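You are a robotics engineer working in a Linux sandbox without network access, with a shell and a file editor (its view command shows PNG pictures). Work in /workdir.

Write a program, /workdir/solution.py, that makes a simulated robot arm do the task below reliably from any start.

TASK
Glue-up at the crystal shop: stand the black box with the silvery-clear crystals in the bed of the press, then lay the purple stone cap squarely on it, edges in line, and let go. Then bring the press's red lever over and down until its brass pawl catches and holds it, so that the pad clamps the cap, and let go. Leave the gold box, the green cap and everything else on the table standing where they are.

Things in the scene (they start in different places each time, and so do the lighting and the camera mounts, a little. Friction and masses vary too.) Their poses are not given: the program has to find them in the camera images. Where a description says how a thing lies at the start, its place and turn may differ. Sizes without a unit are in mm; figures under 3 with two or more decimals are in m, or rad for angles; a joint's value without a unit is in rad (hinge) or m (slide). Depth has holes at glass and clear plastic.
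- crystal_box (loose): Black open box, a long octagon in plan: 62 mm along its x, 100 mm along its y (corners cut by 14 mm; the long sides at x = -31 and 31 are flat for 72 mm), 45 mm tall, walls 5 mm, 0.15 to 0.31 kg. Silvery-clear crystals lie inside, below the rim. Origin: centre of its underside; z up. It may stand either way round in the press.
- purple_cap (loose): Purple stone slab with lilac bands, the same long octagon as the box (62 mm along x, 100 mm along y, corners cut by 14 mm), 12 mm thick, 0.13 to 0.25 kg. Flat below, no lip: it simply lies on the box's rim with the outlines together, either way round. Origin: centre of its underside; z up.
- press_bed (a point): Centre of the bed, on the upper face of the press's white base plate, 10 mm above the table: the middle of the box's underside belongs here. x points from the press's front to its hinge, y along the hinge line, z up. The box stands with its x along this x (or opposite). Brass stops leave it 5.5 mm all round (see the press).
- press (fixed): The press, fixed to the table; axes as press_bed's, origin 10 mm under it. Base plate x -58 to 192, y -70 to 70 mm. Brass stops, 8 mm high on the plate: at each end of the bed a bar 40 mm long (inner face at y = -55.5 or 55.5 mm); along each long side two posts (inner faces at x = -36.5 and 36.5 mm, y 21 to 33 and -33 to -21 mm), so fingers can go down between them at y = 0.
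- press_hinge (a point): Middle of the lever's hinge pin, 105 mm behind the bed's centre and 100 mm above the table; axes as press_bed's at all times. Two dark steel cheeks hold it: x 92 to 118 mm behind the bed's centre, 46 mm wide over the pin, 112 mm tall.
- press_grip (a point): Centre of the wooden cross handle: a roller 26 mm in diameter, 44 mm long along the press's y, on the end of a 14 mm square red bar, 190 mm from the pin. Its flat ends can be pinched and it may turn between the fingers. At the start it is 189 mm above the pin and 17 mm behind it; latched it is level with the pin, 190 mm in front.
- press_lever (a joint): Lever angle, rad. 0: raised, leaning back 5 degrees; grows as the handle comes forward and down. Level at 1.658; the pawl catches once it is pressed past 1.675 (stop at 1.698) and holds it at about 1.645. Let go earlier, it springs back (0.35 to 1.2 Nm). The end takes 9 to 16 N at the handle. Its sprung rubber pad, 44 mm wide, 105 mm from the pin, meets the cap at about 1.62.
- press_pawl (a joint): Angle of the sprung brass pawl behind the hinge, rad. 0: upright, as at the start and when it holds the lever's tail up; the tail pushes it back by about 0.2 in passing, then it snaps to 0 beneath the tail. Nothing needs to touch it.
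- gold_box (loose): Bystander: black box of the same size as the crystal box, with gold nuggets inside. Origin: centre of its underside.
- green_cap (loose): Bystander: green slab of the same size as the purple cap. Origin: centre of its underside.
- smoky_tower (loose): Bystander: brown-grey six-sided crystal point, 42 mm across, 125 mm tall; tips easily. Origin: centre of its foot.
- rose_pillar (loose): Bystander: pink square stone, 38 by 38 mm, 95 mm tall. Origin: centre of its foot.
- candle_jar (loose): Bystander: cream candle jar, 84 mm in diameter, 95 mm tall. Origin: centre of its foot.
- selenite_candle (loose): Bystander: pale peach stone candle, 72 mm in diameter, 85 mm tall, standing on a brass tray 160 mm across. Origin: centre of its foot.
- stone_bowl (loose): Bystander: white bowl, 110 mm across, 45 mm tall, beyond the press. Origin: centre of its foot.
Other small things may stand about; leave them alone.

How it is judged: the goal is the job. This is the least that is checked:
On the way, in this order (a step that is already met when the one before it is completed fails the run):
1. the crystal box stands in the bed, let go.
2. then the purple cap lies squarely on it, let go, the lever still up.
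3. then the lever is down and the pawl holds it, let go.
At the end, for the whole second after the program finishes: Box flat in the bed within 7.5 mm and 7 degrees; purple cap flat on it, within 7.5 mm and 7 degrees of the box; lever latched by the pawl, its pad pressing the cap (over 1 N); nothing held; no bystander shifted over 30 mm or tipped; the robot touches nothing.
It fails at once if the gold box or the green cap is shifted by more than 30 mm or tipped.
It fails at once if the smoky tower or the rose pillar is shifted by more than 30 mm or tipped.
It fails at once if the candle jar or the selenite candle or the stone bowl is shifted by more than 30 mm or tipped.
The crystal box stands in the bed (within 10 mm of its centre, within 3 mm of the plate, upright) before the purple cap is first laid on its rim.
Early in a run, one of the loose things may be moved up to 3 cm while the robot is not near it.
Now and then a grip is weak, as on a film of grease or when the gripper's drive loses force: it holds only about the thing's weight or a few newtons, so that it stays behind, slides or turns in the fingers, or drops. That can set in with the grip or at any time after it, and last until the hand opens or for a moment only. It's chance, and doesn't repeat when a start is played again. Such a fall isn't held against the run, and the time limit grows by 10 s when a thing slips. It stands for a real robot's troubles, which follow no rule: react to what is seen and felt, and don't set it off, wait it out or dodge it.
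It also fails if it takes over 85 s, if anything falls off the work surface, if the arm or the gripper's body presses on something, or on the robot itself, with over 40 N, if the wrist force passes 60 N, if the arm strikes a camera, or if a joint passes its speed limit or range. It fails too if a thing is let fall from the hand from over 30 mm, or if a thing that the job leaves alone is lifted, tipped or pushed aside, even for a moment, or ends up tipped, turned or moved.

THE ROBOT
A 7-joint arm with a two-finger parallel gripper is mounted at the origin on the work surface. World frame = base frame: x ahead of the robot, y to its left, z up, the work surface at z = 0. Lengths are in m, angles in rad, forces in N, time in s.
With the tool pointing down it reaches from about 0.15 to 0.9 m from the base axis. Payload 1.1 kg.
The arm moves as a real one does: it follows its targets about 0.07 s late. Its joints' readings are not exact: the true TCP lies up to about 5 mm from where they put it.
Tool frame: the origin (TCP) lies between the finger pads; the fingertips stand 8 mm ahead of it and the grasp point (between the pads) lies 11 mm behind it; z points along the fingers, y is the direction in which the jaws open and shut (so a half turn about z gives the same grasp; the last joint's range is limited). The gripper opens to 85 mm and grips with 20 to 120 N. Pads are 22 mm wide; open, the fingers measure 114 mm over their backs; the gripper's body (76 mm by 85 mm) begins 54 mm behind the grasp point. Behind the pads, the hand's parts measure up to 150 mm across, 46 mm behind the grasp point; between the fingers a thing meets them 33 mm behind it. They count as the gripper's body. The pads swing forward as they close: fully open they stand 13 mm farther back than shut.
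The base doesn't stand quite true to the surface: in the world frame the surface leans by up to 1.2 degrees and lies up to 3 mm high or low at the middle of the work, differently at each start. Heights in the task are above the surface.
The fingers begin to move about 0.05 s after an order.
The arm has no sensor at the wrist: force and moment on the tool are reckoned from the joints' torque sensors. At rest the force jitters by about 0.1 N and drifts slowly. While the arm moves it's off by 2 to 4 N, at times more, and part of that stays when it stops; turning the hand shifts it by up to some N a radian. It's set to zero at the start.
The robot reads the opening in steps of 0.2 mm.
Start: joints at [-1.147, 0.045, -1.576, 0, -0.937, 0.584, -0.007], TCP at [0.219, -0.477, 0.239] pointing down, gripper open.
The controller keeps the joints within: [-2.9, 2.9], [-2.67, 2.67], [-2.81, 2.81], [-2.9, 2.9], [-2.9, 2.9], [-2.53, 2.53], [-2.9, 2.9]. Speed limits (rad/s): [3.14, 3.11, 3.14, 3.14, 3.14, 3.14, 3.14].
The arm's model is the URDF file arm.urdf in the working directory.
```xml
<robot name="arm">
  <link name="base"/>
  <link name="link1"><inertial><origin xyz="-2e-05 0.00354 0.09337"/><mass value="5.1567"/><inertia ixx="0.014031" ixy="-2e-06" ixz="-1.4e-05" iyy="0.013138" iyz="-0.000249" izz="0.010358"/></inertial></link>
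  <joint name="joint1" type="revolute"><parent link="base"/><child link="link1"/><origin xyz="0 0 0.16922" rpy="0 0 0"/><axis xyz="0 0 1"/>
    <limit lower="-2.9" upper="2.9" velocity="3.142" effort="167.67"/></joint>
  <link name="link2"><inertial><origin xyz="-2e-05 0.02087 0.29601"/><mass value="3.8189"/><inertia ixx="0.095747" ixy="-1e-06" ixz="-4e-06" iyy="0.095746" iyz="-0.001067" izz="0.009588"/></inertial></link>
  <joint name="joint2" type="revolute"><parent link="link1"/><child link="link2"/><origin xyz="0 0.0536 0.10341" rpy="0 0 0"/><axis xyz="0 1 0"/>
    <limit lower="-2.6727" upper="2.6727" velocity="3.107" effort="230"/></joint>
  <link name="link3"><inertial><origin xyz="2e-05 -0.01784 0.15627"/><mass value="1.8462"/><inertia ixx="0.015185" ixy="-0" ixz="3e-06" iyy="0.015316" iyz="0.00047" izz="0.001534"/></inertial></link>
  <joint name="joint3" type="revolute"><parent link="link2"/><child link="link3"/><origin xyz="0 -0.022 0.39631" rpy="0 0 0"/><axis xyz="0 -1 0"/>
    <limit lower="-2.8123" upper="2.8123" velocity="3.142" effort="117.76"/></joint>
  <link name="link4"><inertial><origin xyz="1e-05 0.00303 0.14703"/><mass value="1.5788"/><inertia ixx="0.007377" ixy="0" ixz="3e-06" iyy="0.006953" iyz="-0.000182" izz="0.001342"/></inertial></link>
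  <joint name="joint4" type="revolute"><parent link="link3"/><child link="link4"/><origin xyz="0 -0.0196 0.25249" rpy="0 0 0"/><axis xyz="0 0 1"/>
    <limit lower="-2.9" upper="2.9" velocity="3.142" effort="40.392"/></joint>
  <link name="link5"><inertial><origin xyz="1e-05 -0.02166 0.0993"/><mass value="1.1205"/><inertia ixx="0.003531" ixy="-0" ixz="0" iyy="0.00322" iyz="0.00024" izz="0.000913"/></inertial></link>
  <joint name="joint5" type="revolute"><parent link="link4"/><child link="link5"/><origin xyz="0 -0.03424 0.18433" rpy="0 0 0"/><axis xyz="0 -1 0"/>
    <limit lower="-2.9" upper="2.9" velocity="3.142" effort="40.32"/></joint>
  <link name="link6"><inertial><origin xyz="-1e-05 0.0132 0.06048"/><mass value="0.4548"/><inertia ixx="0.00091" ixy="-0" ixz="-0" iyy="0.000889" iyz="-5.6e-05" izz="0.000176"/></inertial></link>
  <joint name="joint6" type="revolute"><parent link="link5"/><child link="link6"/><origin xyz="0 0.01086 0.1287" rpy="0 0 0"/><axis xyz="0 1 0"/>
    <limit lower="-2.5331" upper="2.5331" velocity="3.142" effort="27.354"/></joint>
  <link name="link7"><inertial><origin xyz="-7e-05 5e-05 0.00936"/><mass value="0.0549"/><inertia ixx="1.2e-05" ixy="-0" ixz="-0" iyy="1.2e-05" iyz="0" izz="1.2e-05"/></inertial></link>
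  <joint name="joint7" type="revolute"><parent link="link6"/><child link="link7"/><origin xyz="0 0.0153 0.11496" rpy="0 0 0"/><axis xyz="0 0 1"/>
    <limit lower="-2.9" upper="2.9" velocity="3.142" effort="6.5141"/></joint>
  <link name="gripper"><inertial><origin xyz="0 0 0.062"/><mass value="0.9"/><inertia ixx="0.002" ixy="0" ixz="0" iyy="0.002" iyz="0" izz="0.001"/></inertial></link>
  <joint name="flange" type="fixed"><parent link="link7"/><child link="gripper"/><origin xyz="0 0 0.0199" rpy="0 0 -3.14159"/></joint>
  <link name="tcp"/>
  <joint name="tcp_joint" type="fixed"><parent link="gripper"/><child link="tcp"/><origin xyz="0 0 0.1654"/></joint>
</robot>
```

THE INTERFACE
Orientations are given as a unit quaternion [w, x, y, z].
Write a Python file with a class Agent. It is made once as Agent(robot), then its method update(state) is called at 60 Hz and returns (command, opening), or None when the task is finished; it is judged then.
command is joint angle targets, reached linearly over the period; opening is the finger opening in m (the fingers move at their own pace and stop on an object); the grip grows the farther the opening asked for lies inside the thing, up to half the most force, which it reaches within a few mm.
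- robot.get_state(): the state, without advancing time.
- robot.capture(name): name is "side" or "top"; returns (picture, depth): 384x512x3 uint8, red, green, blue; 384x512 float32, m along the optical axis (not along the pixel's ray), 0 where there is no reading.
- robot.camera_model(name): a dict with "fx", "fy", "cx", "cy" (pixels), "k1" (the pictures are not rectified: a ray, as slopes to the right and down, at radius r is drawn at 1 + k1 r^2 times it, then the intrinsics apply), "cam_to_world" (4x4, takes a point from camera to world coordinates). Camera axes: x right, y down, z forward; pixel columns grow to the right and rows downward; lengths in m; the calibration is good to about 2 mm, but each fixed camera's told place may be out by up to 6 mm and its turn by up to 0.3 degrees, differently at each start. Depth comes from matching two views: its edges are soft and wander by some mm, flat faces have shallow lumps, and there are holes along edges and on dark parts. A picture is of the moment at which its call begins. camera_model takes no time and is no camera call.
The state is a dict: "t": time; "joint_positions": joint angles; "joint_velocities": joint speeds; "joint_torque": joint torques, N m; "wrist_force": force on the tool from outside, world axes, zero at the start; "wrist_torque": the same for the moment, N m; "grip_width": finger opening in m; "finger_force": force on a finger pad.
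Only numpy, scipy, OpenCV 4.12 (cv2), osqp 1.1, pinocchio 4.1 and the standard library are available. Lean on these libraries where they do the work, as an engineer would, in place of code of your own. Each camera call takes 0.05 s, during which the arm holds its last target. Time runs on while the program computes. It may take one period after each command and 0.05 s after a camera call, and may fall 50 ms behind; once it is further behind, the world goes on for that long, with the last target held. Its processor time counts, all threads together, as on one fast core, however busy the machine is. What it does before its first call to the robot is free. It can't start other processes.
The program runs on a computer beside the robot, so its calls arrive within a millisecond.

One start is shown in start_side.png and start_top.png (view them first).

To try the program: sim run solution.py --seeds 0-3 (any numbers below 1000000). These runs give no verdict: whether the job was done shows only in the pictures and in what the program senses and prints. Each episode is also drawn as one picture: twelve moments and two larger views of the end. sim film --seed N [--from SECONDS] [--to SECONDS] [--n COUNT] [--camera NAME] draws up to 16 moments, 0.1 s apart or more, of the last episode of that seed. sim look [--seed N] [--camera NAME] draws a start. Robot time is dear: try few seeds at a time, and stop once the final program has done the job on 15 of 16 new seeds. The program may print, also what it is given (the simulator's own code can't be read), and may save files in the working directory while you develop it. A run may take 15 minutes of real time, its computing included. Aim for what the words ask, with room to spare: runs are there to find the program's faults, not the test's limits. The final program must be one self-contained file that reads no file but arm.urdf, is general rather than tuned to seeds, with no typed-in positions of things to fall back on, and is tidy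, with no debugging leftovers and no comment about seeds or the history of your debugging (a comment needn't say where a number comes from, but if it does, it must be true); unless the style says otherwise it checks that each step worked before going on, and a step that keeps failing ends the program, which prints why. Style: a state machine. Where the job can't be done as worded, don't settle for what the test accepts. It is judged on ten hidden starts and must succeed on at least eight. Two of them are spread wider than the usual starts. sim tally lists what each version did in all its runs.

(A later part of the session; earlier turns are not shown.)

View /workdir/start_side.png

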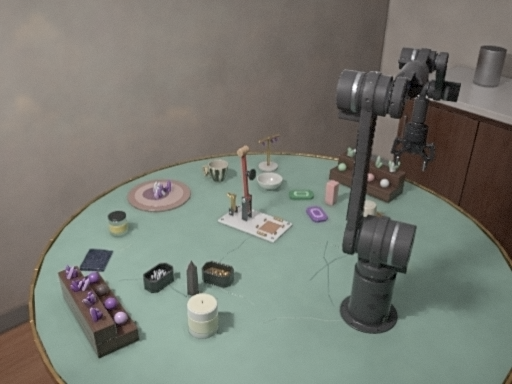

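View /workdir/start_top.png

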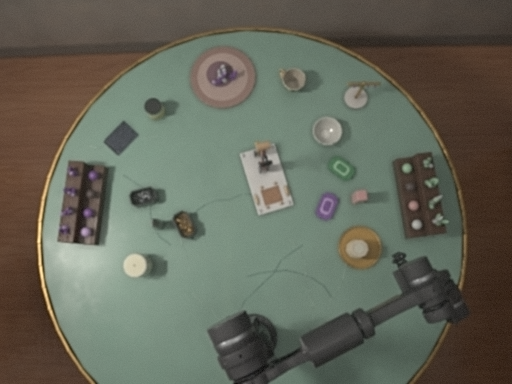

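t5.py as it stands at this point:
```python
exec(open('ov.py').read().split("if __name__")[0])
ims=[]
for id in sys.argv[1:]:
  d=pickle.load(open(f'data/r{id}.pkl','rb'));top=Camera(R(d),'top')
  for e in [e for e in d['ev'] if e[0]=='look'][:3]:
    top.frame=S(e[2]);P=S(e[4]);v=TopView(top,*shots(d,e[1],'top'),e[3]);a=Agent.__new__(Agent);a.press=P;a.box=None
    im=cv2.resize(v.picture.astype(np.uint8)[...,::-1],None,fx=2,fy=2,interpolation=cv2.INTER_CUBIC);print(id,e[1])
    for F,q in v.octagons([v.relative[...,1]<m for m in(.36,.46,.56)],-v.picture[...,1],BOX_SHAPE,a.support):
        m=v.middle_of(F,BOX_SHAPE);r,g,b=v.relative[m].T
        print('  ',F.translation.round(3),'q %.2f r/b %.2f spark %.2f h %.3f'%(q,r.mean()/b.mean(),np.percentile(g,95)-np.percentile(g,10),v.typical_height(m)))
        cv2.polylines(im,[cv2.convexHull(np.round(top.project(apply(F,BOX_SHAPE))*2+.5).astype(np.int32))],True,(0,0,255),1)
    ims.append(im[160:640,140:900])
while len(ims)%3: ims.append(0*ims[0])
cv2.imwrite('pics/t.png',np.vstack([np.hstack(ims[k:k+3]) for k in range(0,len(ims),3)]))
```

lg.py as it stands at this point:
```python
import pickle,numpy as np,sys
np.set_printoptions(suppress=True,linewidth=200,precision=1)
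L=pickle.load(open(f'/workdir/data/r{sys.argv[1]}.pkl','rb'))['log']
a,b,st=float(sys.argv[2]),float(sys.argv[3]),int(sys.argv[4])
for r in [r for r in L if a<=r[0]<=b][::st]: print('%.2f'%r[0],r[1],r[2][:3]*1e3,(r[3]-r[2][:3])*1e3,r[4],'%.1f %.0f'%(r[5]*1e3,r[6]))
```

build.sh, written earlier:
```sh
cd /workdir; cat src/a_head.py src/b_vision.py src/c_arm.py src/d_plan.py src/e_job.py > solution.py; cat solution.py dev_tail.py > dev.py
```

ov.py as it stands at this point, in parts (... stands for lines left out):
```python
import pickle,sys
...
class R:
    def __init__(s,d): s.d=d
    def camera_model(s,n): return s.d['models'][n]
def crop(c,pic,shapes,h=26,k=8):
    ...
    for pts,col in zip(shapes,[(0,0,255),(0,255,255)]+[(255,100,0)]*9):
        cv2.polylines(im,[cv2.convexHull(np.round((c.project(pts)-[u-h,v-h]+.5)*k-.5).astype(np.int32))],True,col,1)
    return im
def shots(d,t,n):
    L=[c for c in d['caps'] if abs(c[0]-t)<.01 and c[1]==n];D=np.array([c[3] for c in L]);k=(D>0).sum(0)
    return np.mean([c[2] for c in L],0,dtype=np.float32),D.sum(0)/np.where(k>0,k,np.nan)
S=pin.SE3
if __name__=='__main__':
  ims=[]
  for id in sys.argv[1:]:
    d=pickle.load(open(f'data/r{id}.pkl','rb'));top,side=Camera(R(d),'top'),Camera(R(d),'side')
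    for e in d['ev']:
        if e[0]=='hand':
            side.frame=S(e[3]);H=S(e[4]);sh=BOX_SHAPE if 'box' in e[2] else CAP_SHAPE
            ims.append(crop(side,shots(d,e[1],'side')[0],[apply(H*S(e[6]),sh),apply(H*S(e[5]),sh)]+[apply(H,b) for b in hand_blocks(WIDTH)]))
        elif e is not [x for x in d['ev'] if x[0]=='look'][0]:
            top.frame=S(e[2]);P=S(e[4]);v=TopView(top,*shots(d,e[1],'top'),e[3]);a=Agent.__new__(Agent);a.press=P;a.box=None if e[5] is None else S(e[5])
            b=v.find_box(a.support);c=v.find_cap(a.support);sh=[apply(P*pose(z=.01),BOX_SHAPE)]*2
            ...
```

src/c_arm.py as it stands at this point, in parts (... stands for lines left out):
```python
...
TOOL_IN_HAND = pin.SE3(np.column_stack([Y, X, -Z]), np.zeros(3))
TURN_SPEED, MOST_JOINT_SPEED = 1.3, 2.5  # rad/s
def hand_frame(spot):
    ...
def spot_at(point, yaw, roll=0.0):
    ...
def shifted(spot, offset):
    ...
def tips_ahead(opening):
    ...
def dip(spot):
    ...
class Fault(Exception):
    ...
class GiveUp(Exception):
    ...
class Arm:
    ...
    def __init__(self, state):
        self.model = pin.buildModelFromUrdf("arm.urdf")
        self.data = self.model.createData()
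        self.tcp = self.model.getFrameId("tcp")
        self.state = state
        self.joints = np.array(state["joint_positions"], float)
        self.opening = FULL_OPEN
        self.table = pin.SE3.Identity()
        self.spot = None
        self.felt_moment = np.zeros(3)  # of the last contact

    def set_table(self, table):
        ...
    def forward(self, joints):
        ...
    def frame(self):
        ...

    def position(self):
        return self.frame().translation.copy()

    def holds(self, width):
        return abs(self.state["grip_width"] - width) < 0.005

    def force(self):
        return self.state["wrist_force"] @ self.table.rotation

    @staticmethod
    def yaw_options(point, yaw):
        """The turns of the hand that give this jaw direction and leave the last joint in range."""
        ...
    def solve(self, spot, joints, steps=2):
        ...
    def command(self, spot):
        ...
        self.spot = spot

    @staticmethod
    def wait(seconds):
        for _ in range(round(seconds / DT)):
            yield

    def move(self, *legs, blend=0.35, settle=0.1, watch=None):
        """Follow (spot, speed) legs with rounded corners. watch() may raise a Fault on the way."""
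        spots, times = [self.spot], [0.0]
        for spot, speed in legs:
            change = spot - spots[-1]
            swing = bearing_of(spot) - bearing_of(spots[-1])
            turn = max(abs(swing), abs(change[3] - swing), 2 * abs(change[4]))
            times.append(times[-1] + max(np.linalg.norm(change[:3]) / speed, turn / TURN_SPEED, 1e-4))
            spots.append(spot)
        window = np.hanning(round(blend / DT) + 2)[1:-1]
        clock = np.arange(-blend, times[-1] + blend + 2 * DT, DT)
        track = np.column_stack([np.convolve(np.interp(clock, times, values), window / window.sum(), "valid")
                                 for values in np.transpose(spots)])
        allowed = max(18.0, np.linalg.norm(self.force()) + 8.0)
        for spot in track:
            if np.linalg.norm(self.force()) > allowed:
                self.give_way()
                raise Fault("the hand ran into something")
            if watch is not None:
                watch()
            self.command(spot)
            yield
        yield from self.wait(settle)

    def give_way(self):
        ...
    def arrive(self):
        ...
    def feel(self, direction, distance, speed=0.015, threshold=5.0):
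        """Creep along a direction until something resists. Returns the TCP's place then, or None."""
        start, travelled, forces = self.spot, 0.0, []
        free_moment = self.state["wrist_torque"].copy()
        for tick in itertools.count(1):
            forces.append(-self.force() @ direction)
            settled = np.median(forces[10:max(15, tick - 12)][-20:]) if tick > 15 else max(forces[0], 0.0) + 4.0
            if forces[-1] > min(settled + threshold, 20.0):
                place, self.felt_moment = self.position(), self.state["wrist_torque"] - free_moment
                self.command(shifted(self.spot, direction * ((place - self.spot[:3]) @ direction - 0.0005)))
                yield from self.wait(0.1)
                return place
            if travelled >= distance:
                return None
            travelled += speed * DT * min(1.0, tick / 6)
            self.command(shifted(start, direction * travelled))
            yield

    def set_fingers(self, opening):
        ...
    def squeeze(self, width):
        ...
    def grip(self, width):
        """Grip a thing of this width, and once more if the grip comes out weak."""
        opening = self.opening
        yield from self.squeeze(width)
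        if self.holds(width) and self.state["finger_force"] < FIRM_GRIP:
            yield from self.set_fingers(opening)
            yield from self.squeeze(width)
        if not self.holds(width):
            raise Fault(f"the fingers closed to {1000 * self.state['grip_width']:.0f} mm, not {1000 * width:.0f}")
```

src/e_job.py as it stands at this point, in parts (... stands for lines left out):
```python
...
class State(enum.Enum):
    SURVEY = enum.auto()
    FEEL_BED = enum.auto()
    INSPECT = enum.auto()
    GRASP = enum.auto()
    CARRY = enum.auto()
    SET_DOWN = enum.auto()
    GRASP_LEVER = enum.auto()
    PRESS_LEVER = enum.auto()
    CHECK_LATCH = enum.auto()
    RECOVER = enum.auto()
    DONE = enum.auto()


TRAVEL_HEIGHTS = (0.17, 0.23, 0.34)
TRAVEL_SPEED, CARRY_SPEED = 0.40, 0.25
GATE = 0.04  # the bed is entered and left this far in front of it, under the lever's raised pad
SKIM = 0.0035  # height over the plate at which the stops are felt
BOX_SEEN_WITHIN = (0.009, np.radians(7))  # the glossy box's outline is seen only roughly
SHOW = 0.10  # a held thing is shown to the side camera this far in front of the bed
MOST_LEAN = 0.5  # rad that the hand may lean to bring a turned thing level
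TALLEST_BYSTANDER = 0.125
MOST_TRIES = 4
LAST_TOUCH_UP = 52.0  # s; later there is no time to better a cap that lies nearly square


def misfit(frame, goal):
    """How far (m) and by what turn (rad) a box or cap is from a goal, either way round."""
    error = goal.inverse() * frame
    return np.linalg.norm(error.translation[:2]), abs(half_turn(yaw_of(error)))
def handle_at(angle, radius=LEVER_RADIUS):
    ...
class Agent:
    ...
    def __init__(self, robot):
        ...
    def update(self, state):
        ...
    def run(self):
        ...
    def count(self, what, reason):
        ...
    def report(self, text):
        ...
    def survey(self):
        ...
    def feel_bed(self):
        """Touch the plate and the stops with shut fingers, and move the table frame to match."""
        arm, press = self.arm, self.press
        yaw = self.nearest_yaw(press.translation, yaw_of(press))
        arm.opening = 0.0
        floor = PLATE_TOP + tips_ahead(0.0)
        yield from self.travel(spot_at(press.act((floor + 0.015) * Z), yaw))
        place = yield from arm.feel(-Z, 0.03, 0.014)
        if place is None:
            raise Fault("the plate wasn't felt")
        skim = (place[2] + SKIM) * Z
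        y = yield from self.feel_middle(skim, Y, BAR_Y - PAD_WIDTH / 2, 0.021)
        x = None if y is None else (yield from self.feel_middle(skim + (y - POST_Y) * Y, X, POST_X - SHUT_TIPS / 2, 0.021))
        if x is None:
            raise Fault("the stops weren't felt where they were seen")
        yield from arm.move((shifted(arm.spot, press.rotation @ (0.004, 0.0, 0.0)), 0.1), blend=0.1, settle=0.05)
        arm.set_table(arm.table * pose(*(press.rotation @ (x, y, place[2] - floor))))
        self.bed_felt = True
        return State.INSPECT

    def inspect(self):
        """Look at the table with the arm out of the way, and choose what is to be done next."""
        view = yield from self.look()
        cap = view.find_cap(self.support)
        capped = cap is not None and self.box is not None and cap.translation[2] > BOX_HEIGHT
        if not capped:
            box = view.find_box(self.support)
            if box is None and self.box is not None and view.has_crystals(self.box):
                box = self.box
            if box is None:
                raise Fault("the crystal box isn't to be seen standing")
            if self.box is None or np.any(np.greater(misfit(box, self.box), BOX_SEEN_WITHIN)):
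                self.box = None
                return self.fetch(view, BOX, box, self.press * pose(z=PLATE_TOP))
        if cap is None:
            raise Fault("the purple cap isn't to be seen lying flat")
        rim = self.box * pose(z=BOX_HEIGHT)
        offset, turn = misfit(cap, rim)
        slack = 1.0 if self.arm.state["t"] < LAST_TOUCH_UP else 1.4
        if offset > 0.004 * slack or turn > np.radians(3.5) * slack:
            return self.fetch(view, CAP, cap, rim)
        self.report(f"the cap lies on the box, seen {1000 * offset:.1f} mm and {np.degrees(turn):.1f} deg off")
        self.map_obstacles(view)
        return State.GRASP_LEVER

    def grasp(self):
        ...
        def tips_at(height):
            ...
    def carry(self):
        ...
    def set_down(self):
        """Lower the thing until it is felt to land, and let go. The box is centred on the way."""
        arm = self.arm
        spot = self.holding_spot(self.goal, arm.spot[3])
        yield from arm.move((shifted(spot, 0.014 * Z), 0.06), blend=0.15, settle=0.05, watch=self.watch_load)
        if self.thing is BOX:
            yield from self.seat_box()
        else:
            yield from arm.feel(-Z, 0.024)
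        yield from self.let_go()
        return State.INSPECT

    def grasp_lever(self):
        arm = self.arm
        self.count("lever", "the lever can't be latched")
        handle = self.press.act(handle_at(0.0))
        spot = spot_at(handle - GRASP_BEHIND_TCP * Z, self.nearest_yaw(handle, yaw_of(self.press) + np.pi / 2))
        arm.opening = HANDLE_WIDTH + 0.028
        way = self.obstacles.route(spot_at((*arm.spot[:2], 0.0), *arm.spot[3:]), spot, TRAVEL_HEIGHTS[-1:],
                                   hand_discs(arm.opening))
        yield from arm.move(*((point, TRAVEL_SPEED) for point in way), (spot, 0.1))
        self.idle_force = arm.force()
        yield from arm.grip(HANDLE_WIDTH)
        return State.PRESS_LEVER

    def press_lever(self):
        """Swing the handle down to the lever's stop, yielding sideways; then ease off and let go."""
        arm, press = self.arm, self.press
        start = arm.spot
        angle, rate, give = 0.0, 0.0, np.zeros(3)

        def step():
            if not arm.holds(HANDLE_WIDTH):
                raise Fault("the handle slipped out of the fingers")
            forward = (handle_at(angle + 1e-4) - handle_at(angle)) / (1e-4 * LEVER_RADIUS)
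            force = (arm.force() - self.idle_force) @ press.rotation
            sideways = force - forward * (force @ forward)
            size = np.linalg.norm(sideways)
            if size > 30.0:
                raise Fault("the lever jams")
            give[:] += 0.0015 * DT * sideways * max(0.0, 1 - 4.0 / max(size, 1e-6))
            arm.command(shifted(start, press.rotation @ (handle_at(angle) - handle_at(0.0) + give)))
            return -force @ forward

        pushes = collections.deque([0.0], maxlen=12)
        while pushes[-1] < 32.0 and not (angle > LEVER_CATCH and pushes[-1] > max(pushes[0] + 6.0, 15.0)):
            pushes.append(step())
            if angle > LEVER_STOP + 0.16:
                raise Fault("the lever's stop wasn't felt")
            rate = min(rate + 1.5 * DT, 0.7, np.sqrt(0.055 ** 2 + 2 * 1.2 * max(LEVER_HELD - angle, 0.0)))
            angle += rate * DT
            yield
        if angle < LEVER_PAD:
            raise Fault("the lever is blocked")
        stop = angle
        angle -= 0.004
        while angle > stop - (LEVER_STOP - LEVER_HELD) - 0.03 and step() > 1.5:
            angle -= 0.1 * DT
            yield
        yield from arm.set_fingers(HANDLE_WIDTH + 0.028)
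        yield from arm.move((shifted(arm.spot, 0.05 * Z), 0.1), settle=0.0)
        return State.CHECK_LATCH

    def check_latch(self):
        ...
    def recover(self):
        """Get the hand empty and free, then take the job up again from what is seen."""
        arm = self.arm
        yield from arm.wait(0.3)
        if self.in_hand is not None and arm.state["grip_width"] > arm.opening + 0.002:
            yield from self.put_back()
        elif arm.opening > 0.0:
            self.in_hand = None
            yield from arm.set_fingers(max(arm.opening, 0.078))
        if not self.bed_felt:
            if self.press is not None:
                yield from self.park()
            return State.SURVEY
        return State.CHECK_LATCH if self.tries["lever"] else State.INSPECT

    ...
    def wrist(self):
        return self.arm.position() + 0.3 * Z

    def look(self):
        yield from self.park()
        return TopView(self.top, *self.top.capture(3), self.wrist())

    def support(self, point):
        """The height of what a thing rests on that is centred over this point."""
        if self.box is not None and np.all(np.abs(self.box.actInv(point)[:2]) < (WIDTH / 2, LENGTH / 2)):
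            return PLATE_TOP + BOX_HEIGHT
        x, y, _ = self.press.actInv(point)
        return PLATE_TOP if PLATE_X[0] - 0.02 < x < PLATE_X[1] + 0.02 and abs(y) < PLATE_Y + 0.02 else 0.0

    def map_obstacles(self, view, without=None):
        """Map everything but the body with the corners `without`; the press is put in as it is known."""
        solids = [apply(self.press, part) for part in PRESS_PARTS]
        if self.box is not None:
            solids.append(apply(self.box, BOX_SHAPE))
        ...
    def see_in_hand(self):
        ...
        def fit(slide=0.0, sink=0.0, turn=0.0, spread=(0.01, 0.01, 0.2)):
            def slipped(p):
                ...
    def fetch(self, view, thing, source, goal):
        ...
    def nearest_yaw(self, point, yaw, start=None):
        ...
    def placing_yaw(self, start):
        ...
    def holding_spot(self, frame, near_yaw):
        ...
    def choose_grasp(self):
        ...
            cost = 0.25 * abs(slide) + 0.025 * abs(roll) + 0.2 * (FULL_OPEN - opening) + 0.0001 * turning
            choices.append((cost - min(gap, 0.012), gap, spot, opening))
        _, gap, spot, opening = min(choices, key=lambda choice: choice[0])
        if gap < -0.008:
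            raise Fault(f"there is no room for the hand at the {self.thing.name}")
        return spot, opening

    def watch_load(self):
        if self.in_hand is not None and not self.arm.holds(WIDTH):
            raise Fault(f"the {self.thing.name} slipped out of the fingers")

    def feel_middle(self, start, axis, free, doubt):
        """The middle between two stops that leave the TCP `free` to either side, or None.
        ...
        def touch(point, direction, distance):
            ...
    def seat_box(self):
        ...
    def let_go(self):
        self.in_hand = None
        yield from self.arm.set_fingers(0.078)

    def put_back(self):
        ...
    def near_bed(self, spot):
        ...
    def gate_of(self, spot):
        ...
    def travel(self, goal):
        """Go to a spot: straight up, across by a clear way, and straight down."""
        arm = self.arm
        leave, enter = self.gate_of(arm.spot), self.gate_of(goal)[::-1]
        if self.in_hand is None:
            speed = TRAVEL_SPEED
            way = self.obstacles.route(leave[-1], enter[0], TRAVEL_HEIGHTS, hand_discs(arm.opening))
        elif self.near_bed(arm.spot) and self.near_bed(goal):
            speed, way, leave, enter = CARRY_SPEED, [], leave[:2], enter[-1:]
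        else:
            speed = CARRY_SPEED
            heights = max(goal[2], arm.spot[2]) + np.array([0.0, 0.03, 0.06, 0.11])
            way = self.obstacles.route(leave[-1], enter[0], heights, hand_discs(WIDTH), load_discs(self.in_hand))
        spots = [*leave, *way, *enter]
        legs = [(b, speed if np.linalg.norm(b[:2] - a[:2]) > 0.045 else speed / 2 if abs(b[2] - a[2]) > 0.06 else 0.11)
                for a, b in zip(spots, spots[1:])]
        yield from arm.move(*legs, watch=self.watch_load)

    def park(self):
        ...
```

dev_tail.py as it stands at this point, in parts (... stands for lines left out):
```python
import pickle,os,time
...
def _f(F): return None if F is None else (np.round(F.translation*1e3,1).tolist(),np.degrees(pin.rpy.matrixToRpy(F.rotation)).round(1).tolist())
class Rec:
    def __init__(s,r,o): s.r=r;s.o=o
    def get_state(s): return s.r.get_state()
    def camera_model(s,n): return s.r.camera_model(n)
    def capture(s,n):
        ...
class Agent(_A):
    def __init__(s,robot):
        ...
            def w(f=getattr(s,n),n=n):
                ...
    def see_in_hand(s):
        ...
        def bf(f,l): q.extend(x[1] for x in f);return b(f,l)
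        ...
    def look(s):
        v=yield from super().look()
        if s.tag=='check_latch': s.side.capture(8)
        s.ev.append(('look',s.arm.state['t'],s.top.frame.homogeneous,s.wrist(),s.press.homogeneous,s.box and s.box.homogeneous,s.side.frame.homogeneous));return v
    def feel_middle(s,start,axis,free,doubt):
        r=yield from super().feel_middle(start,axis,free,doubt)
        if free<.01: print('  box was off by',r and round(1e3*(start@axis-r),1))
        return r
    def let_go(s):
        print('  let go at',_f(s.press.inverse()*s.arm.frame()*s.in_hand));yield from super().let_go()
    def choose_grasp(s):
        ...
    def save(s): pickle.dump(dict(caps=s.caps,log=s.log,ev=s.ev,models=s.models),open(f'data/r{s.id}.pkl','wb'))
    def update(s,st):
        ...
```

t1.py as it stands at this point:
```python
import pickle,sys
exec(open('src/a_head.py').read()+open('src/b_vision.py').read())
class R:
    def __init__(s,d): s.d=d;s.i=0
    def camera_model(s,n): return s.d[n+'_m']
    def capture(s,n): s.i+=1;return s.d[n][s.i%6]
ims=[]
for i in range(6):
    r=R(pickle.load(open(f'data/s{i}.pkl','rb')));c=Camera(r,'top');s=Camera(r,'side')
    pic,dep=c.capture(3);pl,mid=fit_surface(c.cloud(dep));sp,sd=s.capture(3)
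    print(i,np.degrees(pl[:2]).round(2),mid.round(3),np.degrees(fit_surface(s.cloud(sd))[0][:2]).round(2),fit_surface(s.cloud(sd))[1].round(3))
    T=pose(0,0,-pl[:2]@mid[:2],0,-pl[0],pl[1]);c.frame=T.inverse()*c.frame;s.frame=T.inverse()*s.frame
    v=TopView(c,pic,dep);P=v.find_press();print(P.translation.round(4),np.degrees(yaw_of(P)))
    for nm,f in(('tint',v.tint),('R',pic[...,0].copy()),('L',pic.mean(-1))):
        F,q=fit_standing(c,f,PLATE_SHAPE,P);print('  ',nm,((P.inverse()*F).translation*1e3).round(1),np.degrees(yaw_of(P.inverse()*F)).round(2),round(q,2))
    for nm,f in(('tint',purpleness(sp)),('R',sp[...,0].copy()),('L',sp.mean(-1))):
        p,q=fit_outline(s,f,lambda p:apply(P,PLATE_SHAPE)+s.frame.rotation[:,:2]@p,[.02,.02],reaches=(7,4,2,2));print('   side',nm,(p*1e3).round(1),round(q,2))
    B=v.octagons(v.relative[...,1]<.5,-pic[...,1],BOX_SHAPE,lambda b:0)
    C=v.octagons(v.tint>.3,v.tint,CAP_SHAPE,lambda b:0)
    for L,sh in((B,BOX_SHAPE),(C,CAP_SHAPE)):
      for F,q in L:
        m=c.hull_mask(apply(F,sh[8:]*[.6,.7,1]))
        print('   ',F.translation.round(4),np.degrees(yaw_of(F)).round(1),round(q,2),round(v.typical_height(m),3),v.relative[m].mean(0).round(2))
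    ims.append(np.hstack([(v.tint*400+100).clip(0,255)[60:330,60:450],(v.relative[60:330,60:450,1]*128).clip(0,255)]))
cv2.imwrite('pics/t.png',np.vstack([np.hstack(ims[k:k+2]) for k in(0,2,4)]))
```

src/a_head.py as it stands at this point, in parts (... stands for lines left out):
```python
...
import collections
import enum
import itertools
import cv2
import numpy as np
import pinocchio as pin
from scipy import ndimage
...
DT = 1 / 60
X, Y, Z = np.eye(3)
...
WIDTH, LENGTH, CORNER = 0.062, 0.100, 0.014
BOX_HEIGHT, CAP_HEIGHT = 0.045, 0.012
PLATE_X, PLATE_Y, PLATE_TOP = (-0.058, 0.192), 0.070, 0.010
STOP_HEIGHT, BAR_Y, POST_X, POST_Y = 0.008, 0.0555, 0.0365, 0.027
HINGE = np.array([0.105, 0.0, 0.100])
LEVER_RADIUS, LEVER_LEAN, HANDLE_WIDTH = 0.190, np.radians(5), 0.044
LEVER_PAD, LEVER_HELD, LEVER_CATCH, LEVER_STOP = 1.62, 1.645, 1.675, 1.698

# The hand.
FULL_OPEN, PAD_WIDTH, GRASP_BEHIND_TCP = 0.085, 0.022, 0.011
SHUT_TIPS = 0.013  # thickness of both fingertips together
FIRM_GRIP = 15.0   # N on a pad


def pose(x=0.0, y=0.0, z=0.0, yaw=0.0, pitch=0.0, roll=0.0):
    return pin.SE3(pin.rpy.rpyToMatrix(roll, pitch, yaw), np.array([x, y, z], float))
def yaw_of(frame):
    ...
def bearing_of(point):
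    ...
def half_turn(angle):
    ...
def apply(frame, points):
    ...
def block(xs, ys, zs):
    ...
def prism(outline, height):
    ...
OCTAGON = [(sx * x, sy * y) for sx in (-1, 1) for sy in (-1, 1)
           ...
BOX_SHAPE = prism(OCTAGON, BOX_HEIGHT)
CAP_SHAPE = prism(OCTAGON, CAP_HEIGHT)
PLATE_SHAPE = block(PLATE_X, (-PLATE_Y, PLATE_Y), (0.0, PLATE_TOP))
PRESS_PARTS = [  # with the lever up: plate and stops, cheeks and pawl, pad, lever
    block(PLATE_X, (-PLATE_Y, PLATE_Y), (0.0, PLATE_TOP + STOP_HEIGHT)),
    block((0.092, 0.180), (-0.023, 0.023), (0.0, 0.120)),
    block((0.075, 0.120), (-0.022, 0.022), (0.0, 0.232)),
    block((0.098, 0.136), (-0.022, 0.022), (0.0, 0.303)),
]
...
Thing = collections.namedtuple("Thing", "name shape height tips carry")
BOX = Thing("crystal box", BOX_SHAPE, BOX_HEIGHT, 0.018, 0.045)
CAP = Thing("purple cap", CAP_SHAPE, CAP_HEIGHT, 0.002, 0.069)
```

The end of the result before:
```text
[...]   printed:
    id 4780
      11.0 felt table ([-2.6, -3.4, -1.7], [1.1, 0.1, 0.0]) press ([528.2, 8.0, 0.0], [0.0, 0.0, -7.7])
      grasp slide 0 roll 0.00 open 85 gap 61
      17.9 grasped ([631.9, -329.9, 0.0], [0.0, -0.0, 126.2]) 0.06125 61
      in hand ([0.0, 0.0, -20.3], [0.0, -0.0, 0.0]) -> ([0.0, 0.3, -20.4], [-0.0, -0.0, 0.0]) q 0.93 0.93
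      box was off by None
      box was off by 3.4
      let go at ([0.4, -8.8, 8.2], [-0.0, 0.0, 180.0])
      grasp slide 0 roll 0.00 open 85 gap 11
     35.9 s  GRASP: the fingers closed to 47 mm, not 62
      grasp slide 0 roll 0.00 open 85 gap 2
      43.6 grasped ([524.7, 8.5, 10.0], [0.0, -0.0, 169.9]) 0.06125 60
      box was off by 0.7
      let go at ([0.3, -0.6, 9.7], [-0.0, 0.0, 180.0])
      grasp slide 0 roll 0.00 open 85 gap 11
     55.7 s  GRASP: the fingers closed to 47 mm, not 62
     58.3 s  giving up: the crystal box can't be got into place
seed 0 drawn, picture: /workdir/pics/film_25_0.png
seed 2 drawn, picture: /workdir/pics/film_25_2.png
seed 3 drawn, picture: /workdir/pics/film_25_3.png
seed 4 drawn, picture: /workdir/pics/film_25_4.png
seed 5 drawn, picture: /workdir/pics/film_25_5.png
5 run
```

```bash
cd /workdir; python3 t5.py 4780; python3 lg.py 2291 17.7 18.4 8;  python3 lg.py 2291 39.5 47 7; sim film --seed 3 --from 49.1 --to 49.5 --n 4 --camera side
```

```text
4780 13.25
   [-0.117 -0.713  0.   ] q 0.41 r/b 2.00 spark 0.08 h -0.751
   [0.553 0.344 0.   ] q 0.85 r/b 1.74 spark 0.48 h 0.021
   [ 0.632 -0.33   0.   ] q 0.76 r/b 1.06 spark 0.67 h 0.028
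   [0.553 0.344 0.   ] q 0.87 r/b 1.74 spark 0.48 h 0.021
4780 31.7417
   [0.553 0.344 0.   ] q 0.85 r/b 1.74 spark 0.49 h 0.023
   [0.524 0.009 0.01 ] q 0.59 r/b 1.06 spark 0.62 h 0.032
   [0.553 0.344 0.   ] q 0.84 r/b 1.74 spark 0.49 h 0.023
   [0.524 0.009 0.01 ] q 0.62 r/b 1.06 spark 0.62 h 0.032
4780 38.4667
   [0.553 0.344 0.   ] q 0.87 r/b 1.74 spark 0.48 h 0.025
   [0.525 0.008 0.01 ] q 0.53 r/b 1.06 spark 0.62 h 0.034
   [0.553 0.344 0.   ] q 0.85 r/b 1.74 spark 0.48 h 0.025
   [0.525 0.009 0.01 ] q 0.60 r/b 1.06 spark 0.61 h 0.034
17.70 carry [496.4 112.7  65.3] [ 9.5 22.3  3.5] [ 3.2 -0.5 -2.2] 61.0 65
17.83 carry [487.9  80.5  65.3] [ 7.5 20.7  2.7] [ 3.6 -1.4 -2.3] 61.0 65
17.97 carry [479.3  48.3  65.3] [ 6.8 20.1  2.6] [ 5.4 -3.2 -1.1] 61.0 65
18.10 carry [470.8  16.   65.3] [ 6.6 19.9  2.6] [ 4.2 -3.5 -1.5] 62.0 8
18.23 carry [462.3 -15.9  65.3] [ 6.5 19.6  2.6] [ 3.1 -5.1 -2.4] 62.0 8
18.37 carry [456.4 -38.4  65.3] [ 4.4 11.7  2.6] [ 3.6 -7.  -1.7] 62.0 8
39.51 carry [559.  -46.7  34.3] [-0.3  0.1 -4.6] [ 2.5 -0.7  3.7] 61.2 64
39.62 carry [559.  -46.7  45. ] [ -1.2   0.3 -12. ] [ 2.7  0.7 -2.7] 61.2 65
39.74 carry [558.7 -46.4  57.3] [ -1.6   0.3 -11.6] [ 2.2 -0.4 -2. ] 61.2 65
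39.86 carry [556.7 -44.   64.3] [ 2.2 -1.6 -4.3] [ 1.8  1.  -1.4] 61.2 65
39.98 carry [555.4 -42.4  65.3] [ 3.  -0.9  1.6] [ 2.  -0.1 -3. ] 61.2 65
40.09 carry [555.3 -42.4  65.3] [3.2 0.1 2.7] [ 2.2 -0.2 -3.7] 61.2 65
40.21 set_down [555.3 -42.4  65.3] [2.  0.3 1.9] [ 2.6 -0.1 -3.1] 61.2 65
40.33 set_down [555.3 -42.4  62.3] [1.  0.4 4.2] [ 2.7 -0.4 -3. ] 61.2 65
40.44 set_down [555.3 -42.4  55.3] [-1.   0.5  7.6] [ 1.1  1.  -0.9] 61.2 65
40.56 set_down [555.3 -42.4  48.3] [-0.9  0.3  6.2] [ 2.1  1.  -1.4] 61.2 65
40.67 set_down [555.3 -42.4  44.4] [-1.   0.2  2.2] [ 2.2  1.  -0.7] 61.2 65
40.79 set_down [555.3 -42.4  44.3] [-1.3  0.2 -0.8] [ 1.3  1.1 -1.4] 61.2 65
40.91 set_down [555.3 -42.4  43. ] [-0.6  0.1  0.6] [ 0.6  1.1 -1. ] 61.2 65
41.02 set_down [555.3 -42.4  41.2] [0.4 0.  1.8] [ 0.6  1.1 -0.7] 61.2 65
41.14 set_down [555.3 -42.4  39.5] [0.3 0.2 1.6] [ 1.4  0.9 -1. ] 61.2 65
41.26 set_down [555.3 -42.4  37.7] [0.  0.2 1.3] [ 2.   0.6 -1.3] 61.2 65
41.38 set_down [555.3 -42.4  36. ] [0.  0.2 1.2] [ 2.2  0.3 -1.7] 61.2 65
41.49 set_down [555.3 -42.4  34.2] [0.  0.2 1.2] [ 2.   1.  -1.8] 61.2 65
41.61 set_down [555.3 -42.4  32.5] [0.  0.1 1.2] [ 2.2  1.2 -2. ] 61.2 65
41.73 set_down [555.3 -42.4  30.7] [ 0.  -0.   1.2] [ 1.6  1.3 -2.1] 61.2 65
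41.84 set_down [555.3 -42.4  29. ] [-0.  -0.   1.2] [ 1.7  0.6 -2.1] 61.2 65
41.96 set_down [555.3 -42.4  30.3] [ 0.2 -0.1 -0.6] [0.8 0.1 7.6] 61.2 66
42.08 set_down [555.3 -42.4  32.2] [ 0.2 -0.1 -2.6] [0.7 0.2 7.5] 61.2 66
42.19 set_down [555.3 -42.4  33.3] [ 0.2 -0.1 -3.4] [2.  1.3 2.1] 61.2 66
42.31 set_down [555.3 -42.4  33.3] [ 0.2 -0.1 -3.3] [ 2.7  0.5 -0.3] 61.2 65
42.42 set_down [555.3 -42.4  33.3] [-0.8  0.1 -2.9] [ 2.3  0.4 -2.5] 61.2 65
42.54 set_down [555.3 -42.4  33.3] [-1.   0.1 -2.1] [ 2.3  0.3 -2. ] 61.2 65
42.66 set_down [555.3 -42.3  33.3] [-1.1  0.  -1.4] [ 2.6  0.2 -2.4] 61.2 65
42.77 set_down [555.3 -40.1  33.3] [-1.1 -1.8 -1.1] [ 3.  -0.1 -2.6] 61.2 65
42.89 set_down [555.3 -37.1  33.3] [-0.8 -2.1 -0.7] [ 2.6 -0.1 -2.1] 61.2 65
43.01 set_down [555.3 -34.2  33.3] [-0.3 -1.9 -0.3] [ 2.1 -0.4 -2.3] 61.2 65
43.12 set_down [555.3 -36.1  33.3] [-0.1  0.4  0. ] [ 1.8 -2.6 -2. ] 61.2 65
43.24 set_down [555.3 -38.   33.3] [0.1 2.3 0.2] [ 1.9 -1.8 -2.1] 61.2 65
43.36 set_down [555.3 -39.6  33.3] [0.4 1.4 0.5] [ 1.8  0.7 -2.4] 61.2 65
43.48 set_down [555.3 -41.5  33.3] [0.4 1.8 0.7] [ 1.5  1.  -2.5] 61.2 65
43.59 set_down [555.3 -44.4  33.3] [0.3 2.3 0.9] [ 1.3  0.9 -2.7] 61.2 65
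43.71 set_down [555.3 -47.3  33.3] [0.5 1.9 1.3] [ 0.9  0.8 -2.3] 61.2 65
43.83 set_down [555.3 -50.2  33.3] [0.7 1.8 1.7] [ 1.3  0.7 -2.4] 61.2 65
43.94 set_down [555.3 -53.1  33.3] [0.6 1.8 1.3] [ 1.8 -0.1 -2.8] 61.2 65
44.06 set_down [555.3 -54.8  33.3] [0.3 0.6 0.6] [ 1.9 -1.3 -2.3] 61.2 65
44.17 set_down [555.3 -51.5  33.3] [ 0.1 -3.6  0.3] [ 1.9 -1.1 -2.8] 61.2 65
44.29 set_down [555.3 -47.9  33.3] [ 0.4 -4.   0.2] [ 1.2 -1.5 -2.9] 61.2 65
44.41 set_down [555.3 -47.9  33.3] [ 0.8 -0.8  0.2] [ 0.7 -1.7 -3.2] 61.2 65
44.52 set_down [555.3 -47.9  32.8] [ 0.8 -0.5  0.6] [ 0.8 -1.7 -3.3] 61.2 65
44.64 set_down [555.3 -47.9  31.1] [ 0.8 -0.3  2.3] [ 0.7 -1.8 -3.2] 61.2 65
44.76 set_down [555.3 -47.9  29.4] [ 0.1 -0.1  3.2] [ 0.5 -1.9 -3.4] 61.2 65
44.88 set_down [555.3 -47.9  30.5] [-0.6  0.1 -0.5] [-0.3 -1.1 10. ] 61.2 67
44.99 set_down [555.3 -47.9  30.5] [-0.3  0.1 -0.6] [ 0.3 -1.4 13.3] 61.2 67
45.11 set_down [555.3 -47.9  33.4] [-0.3  0.1 -3.4] [ 0.8 -1.6 10.2] 61.2 67
45.23 set_down [555.3 -47.9  33.5] [-0.4  0.1 -3.2] [ 1.9 -2.  -2.9] 61.2 65
45.34 set_down [555.3 -47.9  33.5] [-0.8  0.1 -2.9] [ 1.4 -1.5 -3.3] 61.2 65
45.46 set_down [555.3 -47.9  33.5] [-0.9  0.2 -2. ] [ 1.5 -1.9 -3.3] 61.2 65
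45.58 set_down [555.3 -47.4  33.5] [-0.9 -0.2 -1.3] [ 1.4 -1.9 -3.3] 61.2 65
45.69 set_down [555.3 -44.7  33.5] [-0.7 -2.  -0.9] [ 1.3 -1.9 -3.1] 61.2 65
45.81 set_down [555.3 -41.8  33.5] [-0.2 -2.  -0.3] [ 1.  -1.6 -2.7] 61.2 65
45.92 set_down [555.3 -38.9  33.5] [ 0.2 -1.8  0.1] [ 1.4 -0.7 -2.8] 61.2 65
46.04 set_down [555.3 -36.   33.5] [ 0.6 -1.8  0.4] [ 1.6 -0.9 -2.9] 61.2 65
46.16 set_down [555.3 -36.   33.5] [0.9 0.6 0.7] [ -0.1 -13.2  -0.5] 61.2 65
46.27 set_down [555.3 -36.1  33.5] [1.  0.6 0.8] [ 1.2 -8.3 -1.4] 61.2 65
46.39 set_down [555.3 -39.4  33.5] [0.9 3.6 0.8] [ 0.8 -0.8 -2.3] 61.2 65
46.51 set_down [555.3 -39.9  33.5] [0.8 1.9 0.8] [ 0.7 -1.1 -3.2] 61.2 65
46.62 set_down [555.3 -42.6  33.5] [0.6 2.9 0.8] [ 1.5 -1.  -2.5] 61.2 65
46.74 set_down [555.3 -45.6  33.5] [0.3 2.6 0.9] [ 1.4 -1.1 -2.8] 61.2 65
46.86 set_down [555.3 -48.5  33.5] [-0.3  2.1  0.9] [ 2.9 -0.5 -2.2] 61.2 65
46.98 set_down [555.3 -51.4  33.5] [-0.6  2.   0.7] [ 2.1  0.1 -2.5] 61.2 65
picture: /workdir/pics/part_0_3.png
```

View /workdir/pics/part_0_3.png

```bash
cd /workdir; cat > t8.py <<'E'
exec(open('ov.py').read().split("if __name__")[0])
d=pickle.load(open('data/r4780.pkl','rb'));top=Camera(R(d),'top')
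for e in [e for e in d['ev'] if e[0]=='look']:
    top.frame=S(e[2]);P=S(e[4]);v=TopView(top,*shots(d,e[1],'top'),e[3]);a=Agent.__new__(Agent);a.press=P;a.box=None if e[5] is None else S(e[5]);print(e[1],a.box and a.box.translation)
    for F,q in v.octagons([v.relative[...,1]<m for m in(.3,.38,.46,.54,.62)],-v.picture[...,1],BOX_SHAPE,a.support):
        if v.has_crystals(F): print('   ',F.translation.round(3),np.degrees(yaw_of(F)).round(1),round(q,2))
    print('  cap',v.find_cap(a.support).translation)
E
python3 t8.py; python3 lg.py 4780 33 36 12
```

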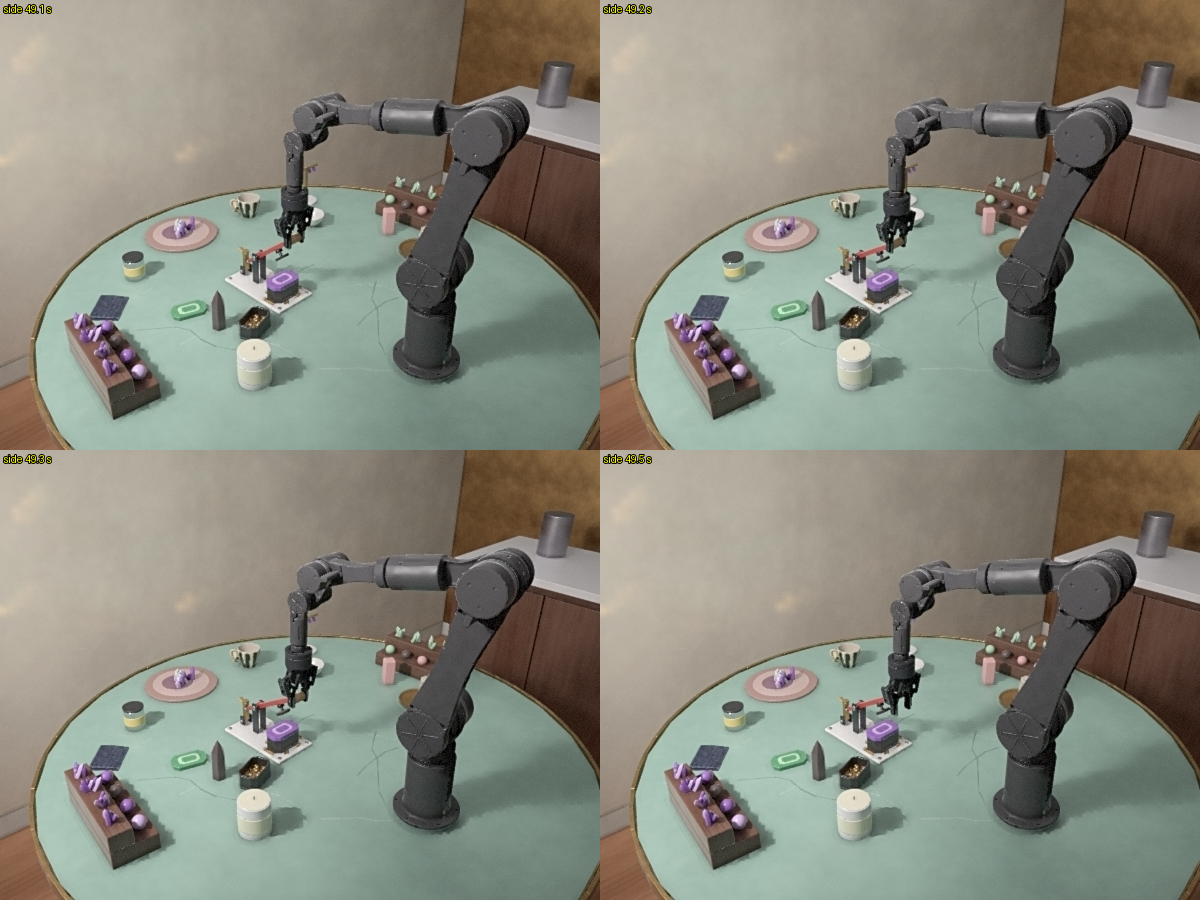

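```text
13.25 None
    [ 0.632 -0.33   0.   ] 126.4 0.76
    [ 0.632 -0.33   0.   ] 126.2 0.79
  cap [0.42754194 0.24775904 0.        ]
31.7417 [0.52855328 0.00802814 0.01      ]
    [0.516 0.01  0.055] 169.1 0.59
    [0.516 0.01  0.055] 169.1 0.59
    [0.516 0.01  0.055] 169.0 0.58
  cap [0.42753168 0.2478801  0.        ]
38.4667 None
    [0.525 0.008 0.01 ] 169.8 0.53
    [0.525 0.008 0.01 ] 169.9 0.54
    [0.525 0.008 0.01 ] 169.9 0.6
  cap [0.42760116 0.24756579 0.        ]
51.6333 [0.52847452 0.00804622 0.01      ]
    [0.517 0.01  0.055] 170.6 0.52
    [0.517 0.01  0.055] 170.2 0.55
    [0.517 0.011 0.055] 171.1 0.55
  cap [0.42747684 0.24743248 0.        ]
58.3167 None
    [0.525 0.009 0.01 ] 170.9 0.57
    [0.524 0.009 0.01 ] 170.5 0.58
    [0.526 0.008 0.01 ] 169.5 0.54
  cap [0.427574   0.24751189 0.        ]
33.00 grasp [471.6  12.7 166.8] [-32.5  -3.2  -1.6] [2.2 0.6 1.7] 85.0 0
33.20 grasp [488.5  13.5 135.3] [-3.5 -2.3 12.1] [ 5.  -2.3 -0.1] 85.0 0
33.40 grasp [493.3  12.9 103.9] [-5.9 -1.1  8.7] [ 1.   0.  -0.5] 85.0 0
33.60 grasp [511.6  10.4 100.8] [-12.    1.1  -3.3] [ 1.1 -0.9 -0.9] 85.0 0
33.80 grasp [516.2   9.8 100.8] [ 0.3  0.5 -0.3] [ 3.4 -2.   0.5] 85.0 0
34.00 grasp [516.2   9.8 100.3] [0.5 0.2 0.3] [ 3.4 -1.4  0.7] 85.0 0
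34.20 grasp [516.2   9.8  96.8] [1.5 0.1 3.7] [ 3.8 -1.4  1.5] 85.0 0
34.40 grasp [516.2   9.8  93.2] [ 1.3 -0.   3. ] [ 3.4 -1.2  0.7] 85.0 0
34.60 grasp [516.2   9.8  89.6] [ 0.3 -0.1  1.8] [ 3.3 -1.1  0.8] 85.0 0
34.80 grasp [516.2   9.8  85.6] [-0.  -0.1  2.6] [ 2.7 -0.6  0.8] 85.0 0
35.00 grasp [516.2   9.8  75.5] [ 0.2 -0.4  3.2] [ 2.6 -0.4  0.9] 85.0 0
35.20 grasp [516.2   9.8  75.3] [-0.8 -0.3 -1.1] [ 2.3 -0.7  0.6] 85.0 0
35.40 grasp [516.2   9.8  75.3] [-0.8 -0.3 -1.1] [ 2.3 -0.7  0.5] 64.4 0
35.60 grasp [516.2   9.8  75.3] [-0.8 -0.3 -1.1] [ 2.3 -0.7  0.6] 59.3 0
35.80 grasp [516.2   9.8  75.3] [-0.8 -0.3 -1.1] [ 2.3 -0.7  0.5] 47.0 0
36.00 recover [516.2   9.8  75.3] [-0.8 -0.3 -1.1] [ 2.3 -0.7  0.5] 47.0 0
```

```bash
cd /workdir; python3 - <<'E'
s=open('src/c_arm.py').read()
s=s.replace("stop=None","").replace(", watch=None):","):").replace(" watch() may raise a Fault on the way.","")
s=s.replace('''            if watch is not None:
                watch()
''','''            self.check_grip()
''')
s=s.replace('''            forces.append(-self.force() @ direction)
''','''            self.check_grip()
            forces.append(-self.force() @ direction)
''')
s=s.replace('''    def force(self):''','''    def check_grip(self):
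        if self.held is not None and not self.holds(self.held):
            raise Fault("it slipped out of the fingers")

    def force(self):''')
s=s.replace("        self.table = pin.SE3.Identity()\n","        self.held = None  # width of what the fingers have gripped\n        self.table = pin.SE3.Identity()\n")
s=s.replace('''not {1000 * width:.0f}")
''','''not {1000 * width:.0f}")
        self.held = width

    def release(self, opening):
        self.held = None
        yield from self.set_fingers(opening)
''')
open('src/c_arm.py','w').write(s)

s=open('src/e_job.py').read()
s=s.replace(", watch=self.watch_load","")
a=s.index("    def watch_load(");b=s.index("    def feel_middle(")
s=s[:a]+s[b:]
s=s.replace("yield from self.arm.set_fingers(0.078)","yield from self.arm.release(RELEASE_OPENING)")
s=s.replace('''        elif arm.opening > 0.0:
            self.in_hand = None
            yield from arm.set_fingers(max(arm.opening, 0.078))
''','''        elif 0.0 < arm.opening < WIDTH:
            yield from self.let_go()
''')
s=s.replace("        yield from arm.set_fingers(HANDLE_WIDTH + 0.028)\n","        yield from arm.release(RELEASE_OPENING)\n").replace("arm.opening = HANDLE_WIDTH + 0.028","arm.opening = RELEASE_OPENING")
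s=s.replace('''            if not arm.holds(HANDLE_WIDTH):
                raise Fault("the handle slipped out of the fingers")
''','''            arm.check_grip()
''')
s=s.replace("MOST_TRIES = 4\n","RELEASE_OPENING = 0.078\nHANDLE_DEPTH = 0.026  # of its centre behind the TCP: near the palm, so that a slip has no run-up\nMOST_TRIES = 4\n")
s=s.replace("GRASP_BEHIND_TCP * Z","HANDLE_DEPTH * Z")
s=s.replace("0.055 ** 2 + 2 * 1.2 * max(LEVER_HELD - angle, 0.0)","0.04 ** 2 + 2 * 1.2 * max(LEVER_CATCH - angle, 0.0)")
s=s.replace("max(pushes[0] + 6.0, 15.0)","max(pushes[0] + 5.0, 15.0)").replace("pushes[-1] < 32.0","pushes[-1] < 30.0")
s=s.replace("view.find_box(self.support)","view.find_box(self.floor_under)").replace("view.find_cap(self.support)","view.find_cap(self.support_under)")
s=s.replace('''    def support(self, point):
        """The height of what a thing rests on that is centred over this point."""
        if self.box is not None and np.all(np.abs(self.box.actInv(point)[:2]) < (WIDTH / 2, LENGTH / 2)):
            return PLATE_TOP + BOX_HEIGHT
        x, y, _ = self.press.actInv(point)
        return PLATE_TOP if PLATE_X[0] - 0.02 < x < PLATE_X[1] + 0.02 and abs(y) < PLATE_Y + 0.02 else 0.0
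''','''    def floor_under(self, point):
        """The height of the table or the plate, whichever a thing centred at this point stands on."""
        x, y, _ = self.press.actInv(point)
        return PLATE_TOP if PLATE_X[0] - 0.02 < x < PLATE_X[1] + 0.02 and abs(y) < PLATE_Y + 0.02 else 0.0

    def support_under(self, point):
        """The same for the cap, which may also lie on the box."""
        if self.box is not None and np.all(np.abs(self.box.actInv(point)[:2]) < (WIDTH / 2, LENGTH / 2)):
            return PLATE_TOP + BOX_HEIGHT
        return self.floor_under(point)
''')
a=s.index("    def feel_middle(");b=s.index("    def let_go(")
s=s[:a]+'''    def feel_stops(self, start, axis, free, doubt):
        """Touch two stops that leave the TCP `free` to either side; each one felt says where the middle is.

        All is in the press's frame; `start` is within `doubt` of the middle along the axis.
        """
        arm, middles = self.arm, []
        yield from arm.move((spot_at((*arm.spot[:2], start[2]), *arm.spot[3:]), 0.05), blend=0.1, settle=0.0)
        for side in (1, -1):
            point = self.press.act(start + side * axis * (free - doubt))
            yield from arm.move((spot_at(point, *arm.spot[3:]), 0.15), blend=0.15, settle=0.0)
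            yield from arm.arrive()
            place = yield from arm.feel(side * self.press.rotation @ axis, 2 * doubt + 0.004, 0.025)
            if place is not None:
                middles.append(self.press.actInv(place) @ axis - side * free)
                start, doubt = start + axis * (middles[0] - start @ axis), 0.006
        return middles

    def seat_box(self):
        """Lower the box into the bed, feel for the end stops with it, and stand it midway between them."""
        arm, press = self.arm, self.press
        free = BAR_Y - LENGTH / 2
        for _ in range(2):
            place = yield from arm.feel(-Z, 0.026)
            loaded_end = np.sign(arm.felt_moment @ press.rotation @ X)
            if place is None or arm.state["finger_force"] < FIRM_GRIP:  # too weak a grip to feel with
                yield from arm.release(RELEASE_OPENING)
                yield from arm.grip(WIDTH)
            start = press.actInv(arm.spot[:3] + SKIM * Z)
            middles = yield from self.feel_stops(start, Y, free, free)
            shift = np.mean(middles) - start[1] if middles else -loaded_end * free  # none felt: it stood on a stop
            yield from arm.move((spot_at(press.act(start + shift * Y), *arm.spot[3:]), 0.05), blend=0.15)
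            if middles:
                break
        yield from arm.feel(-Z, 0.016)
        if middles and np.ptp(middles) < STOPS_AGREE:
            x, y, _ = press.actInv(arm.position())
            self.box = press * pose(x, y - np.mean(middles), PLATE_TOP)

'''+s[b:]
a=s.index("        skim = (place[2]");b=s.index("        yield from arm.move((shifted(arm.spot, press.rotation @ (0.004")
s=s[:a]+'''        error = (place[2] - floor) * Z
        for axis, free, beside in ((Y, BAR_Y - PAD_WIDTH / 2, 0.0), (X, POST_X - SHUT_TIPS / 2, POST_Y)):
            middles = yield from self.feel_stops(error + (floor + SKIM) * Z - beside * Y, axis, free, 0.021)
            if len(middles) < 2 or np.ptp(middles) > STOPS_AGREE:
                raise Fault("the stops weren't felt where they were seen")
            error = error + np.mean(middles) * axis
'''+s[b:]
s=s.replace("(press.rotation @ (x, y, place[2] - floor))","(press.rotation @ error)")
s=s.replace("BOX_SEEN_WITHIN =","STOPS_AGREE = 0.004\nBOX_SEEN_WITHIN =",1)
open('src/e_job.py','w').write(s)
s=open('src/a_head.py').read()
s=s.replace("FULL_OPEN, PAD_WIDTH, GRASP_BEHIND_TCP = 0.085, 0.022, 0.011","FULL_OPEN, PAD_WIDTH = 0.085, 0.022")
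open('src/a_head.py','w').write(s)
s=open('dev_tail.py').read()
a=s.index("    def feel_middle");b=s.index("    def let_go")
s=s[:a]+'''    def feel_stops(s,start,axis,free,doubt):
        r=yield from super().feel_stops(start,axis,free,doubt)
        if free<.01: print('  box was off by',1e3*(start@axis-np.array(r)))
        return r
'''+s[b:]
s=s.replace("print('  let go at',_f(s.press.inverse()*s.arm.frame()*s.in_hand))","print('  let go at',s.in_hand and _f(s.press.inverse()*s.arm.frame()*s.in_hand))")
open('dev_tail.py','w').write(s)
for f in('ov.py',):
    s=open(f).read().replace("find_box(a.support)","find_box(a.floor_under)").replace("find_cap(a.support)","find_cap(a.support_under)");open(f,'w').write(s)
E
sh build.sh; cat > lev_tail.py <<'E'


MOST_TRIES=9
_B=Agent
class Agent(_B):
    n=0;last=None;active=None
    TESTS=[(1.0,.4,.046),(2.0,.4,.046),(2.7,.4,.046),(2.0,9,.04395)]
    def inspect(s):
        if s.n==0:
            a=s.arm;h=s.press.act(handle_at(0.));sp=spot_at(h,s.nearest_yaw(h,yaw_of(s.press)+np.pi/2));a.opening=.07
            yield from s.park()
            up=a.spot.copy();up[2]=.34
            yield from a.move((up,.4),(shifted(sp,.05*Z),.4),(shifted(sp,-.015*Z),.1))
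            yield from a.set_fingers(.048)
            p=yield from a.feel(-Z,.025,.008);print('palm contact, handle centre behind TCP',p is not None and (h-p)*1e3)
            yield from a.set_fingers(.07);yield from a.move((shifted(sp,.05*Z),.1))
        return State.GRASP_LEVER
    def press_lever(s):
        s.p=s.TESTS[s.n] if s.n<len(s.TESTS) else None;s.n+=1;s.t0=s.arm.state['t'];s.mx=0
        try: return (yield from super().press_lever())
        finally: print('   peak',round(s.mx,1));s.p=None;s.save()
    p=None
    def update(s,st):
        r=super().update(st)
        if r and s.p and s.p[0]<st['t']-s.t0<s.p[0]+s.p[1] and r[1]<.07:
            s.mx=max(s.mx,np.linalg.norm(s.arm.force()))
            if s.active!=s.n: s.active=s.n;print('inject',round(st['t'],2),s.p)
            return r[0],s.p[2]
        return r
E
cat dev.py lev_tail.py > lev.py; sim run lev.py --seeds 3
```

```text
seed 3: stopped at 35.06 s: the arm or the gripper's body pressed on something with over 40 N (gripper body on press_lever_c2) (35.06 s, 0.11 s of it while the program computed)
  peaks (forces smoothed over 0.04 s; joint_speed as a share of its limit): {'wrist_N': 36.36, 'joint_speed': 0.5}
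  printed:
    id 5545
      11.5 felt table ([-3.7, 1.4, -13.0], [0.1, -1.1, 0.0]) press ([465.3, 80.8, 0.0], [0.0, -0.0, 2.6])
     11.6 s  INSPECT: the hand ran into something
    palm contact, handle centre behind TCP [-0.5  0.1 38.6]
    inject 25.64 (1.0, 0.4, 0.046)
       peak 7.3
     26.2 s  PRESS_LEVER: it slipped out of the fingers
      let go at None
     28.4 s  the lever isn't down
    inject 34.58 (2.0, 0.4, 0.046)
       peak 7.1
seed 3 drawn, picture: /workdir/pics/film_26_3.png
1 run
```

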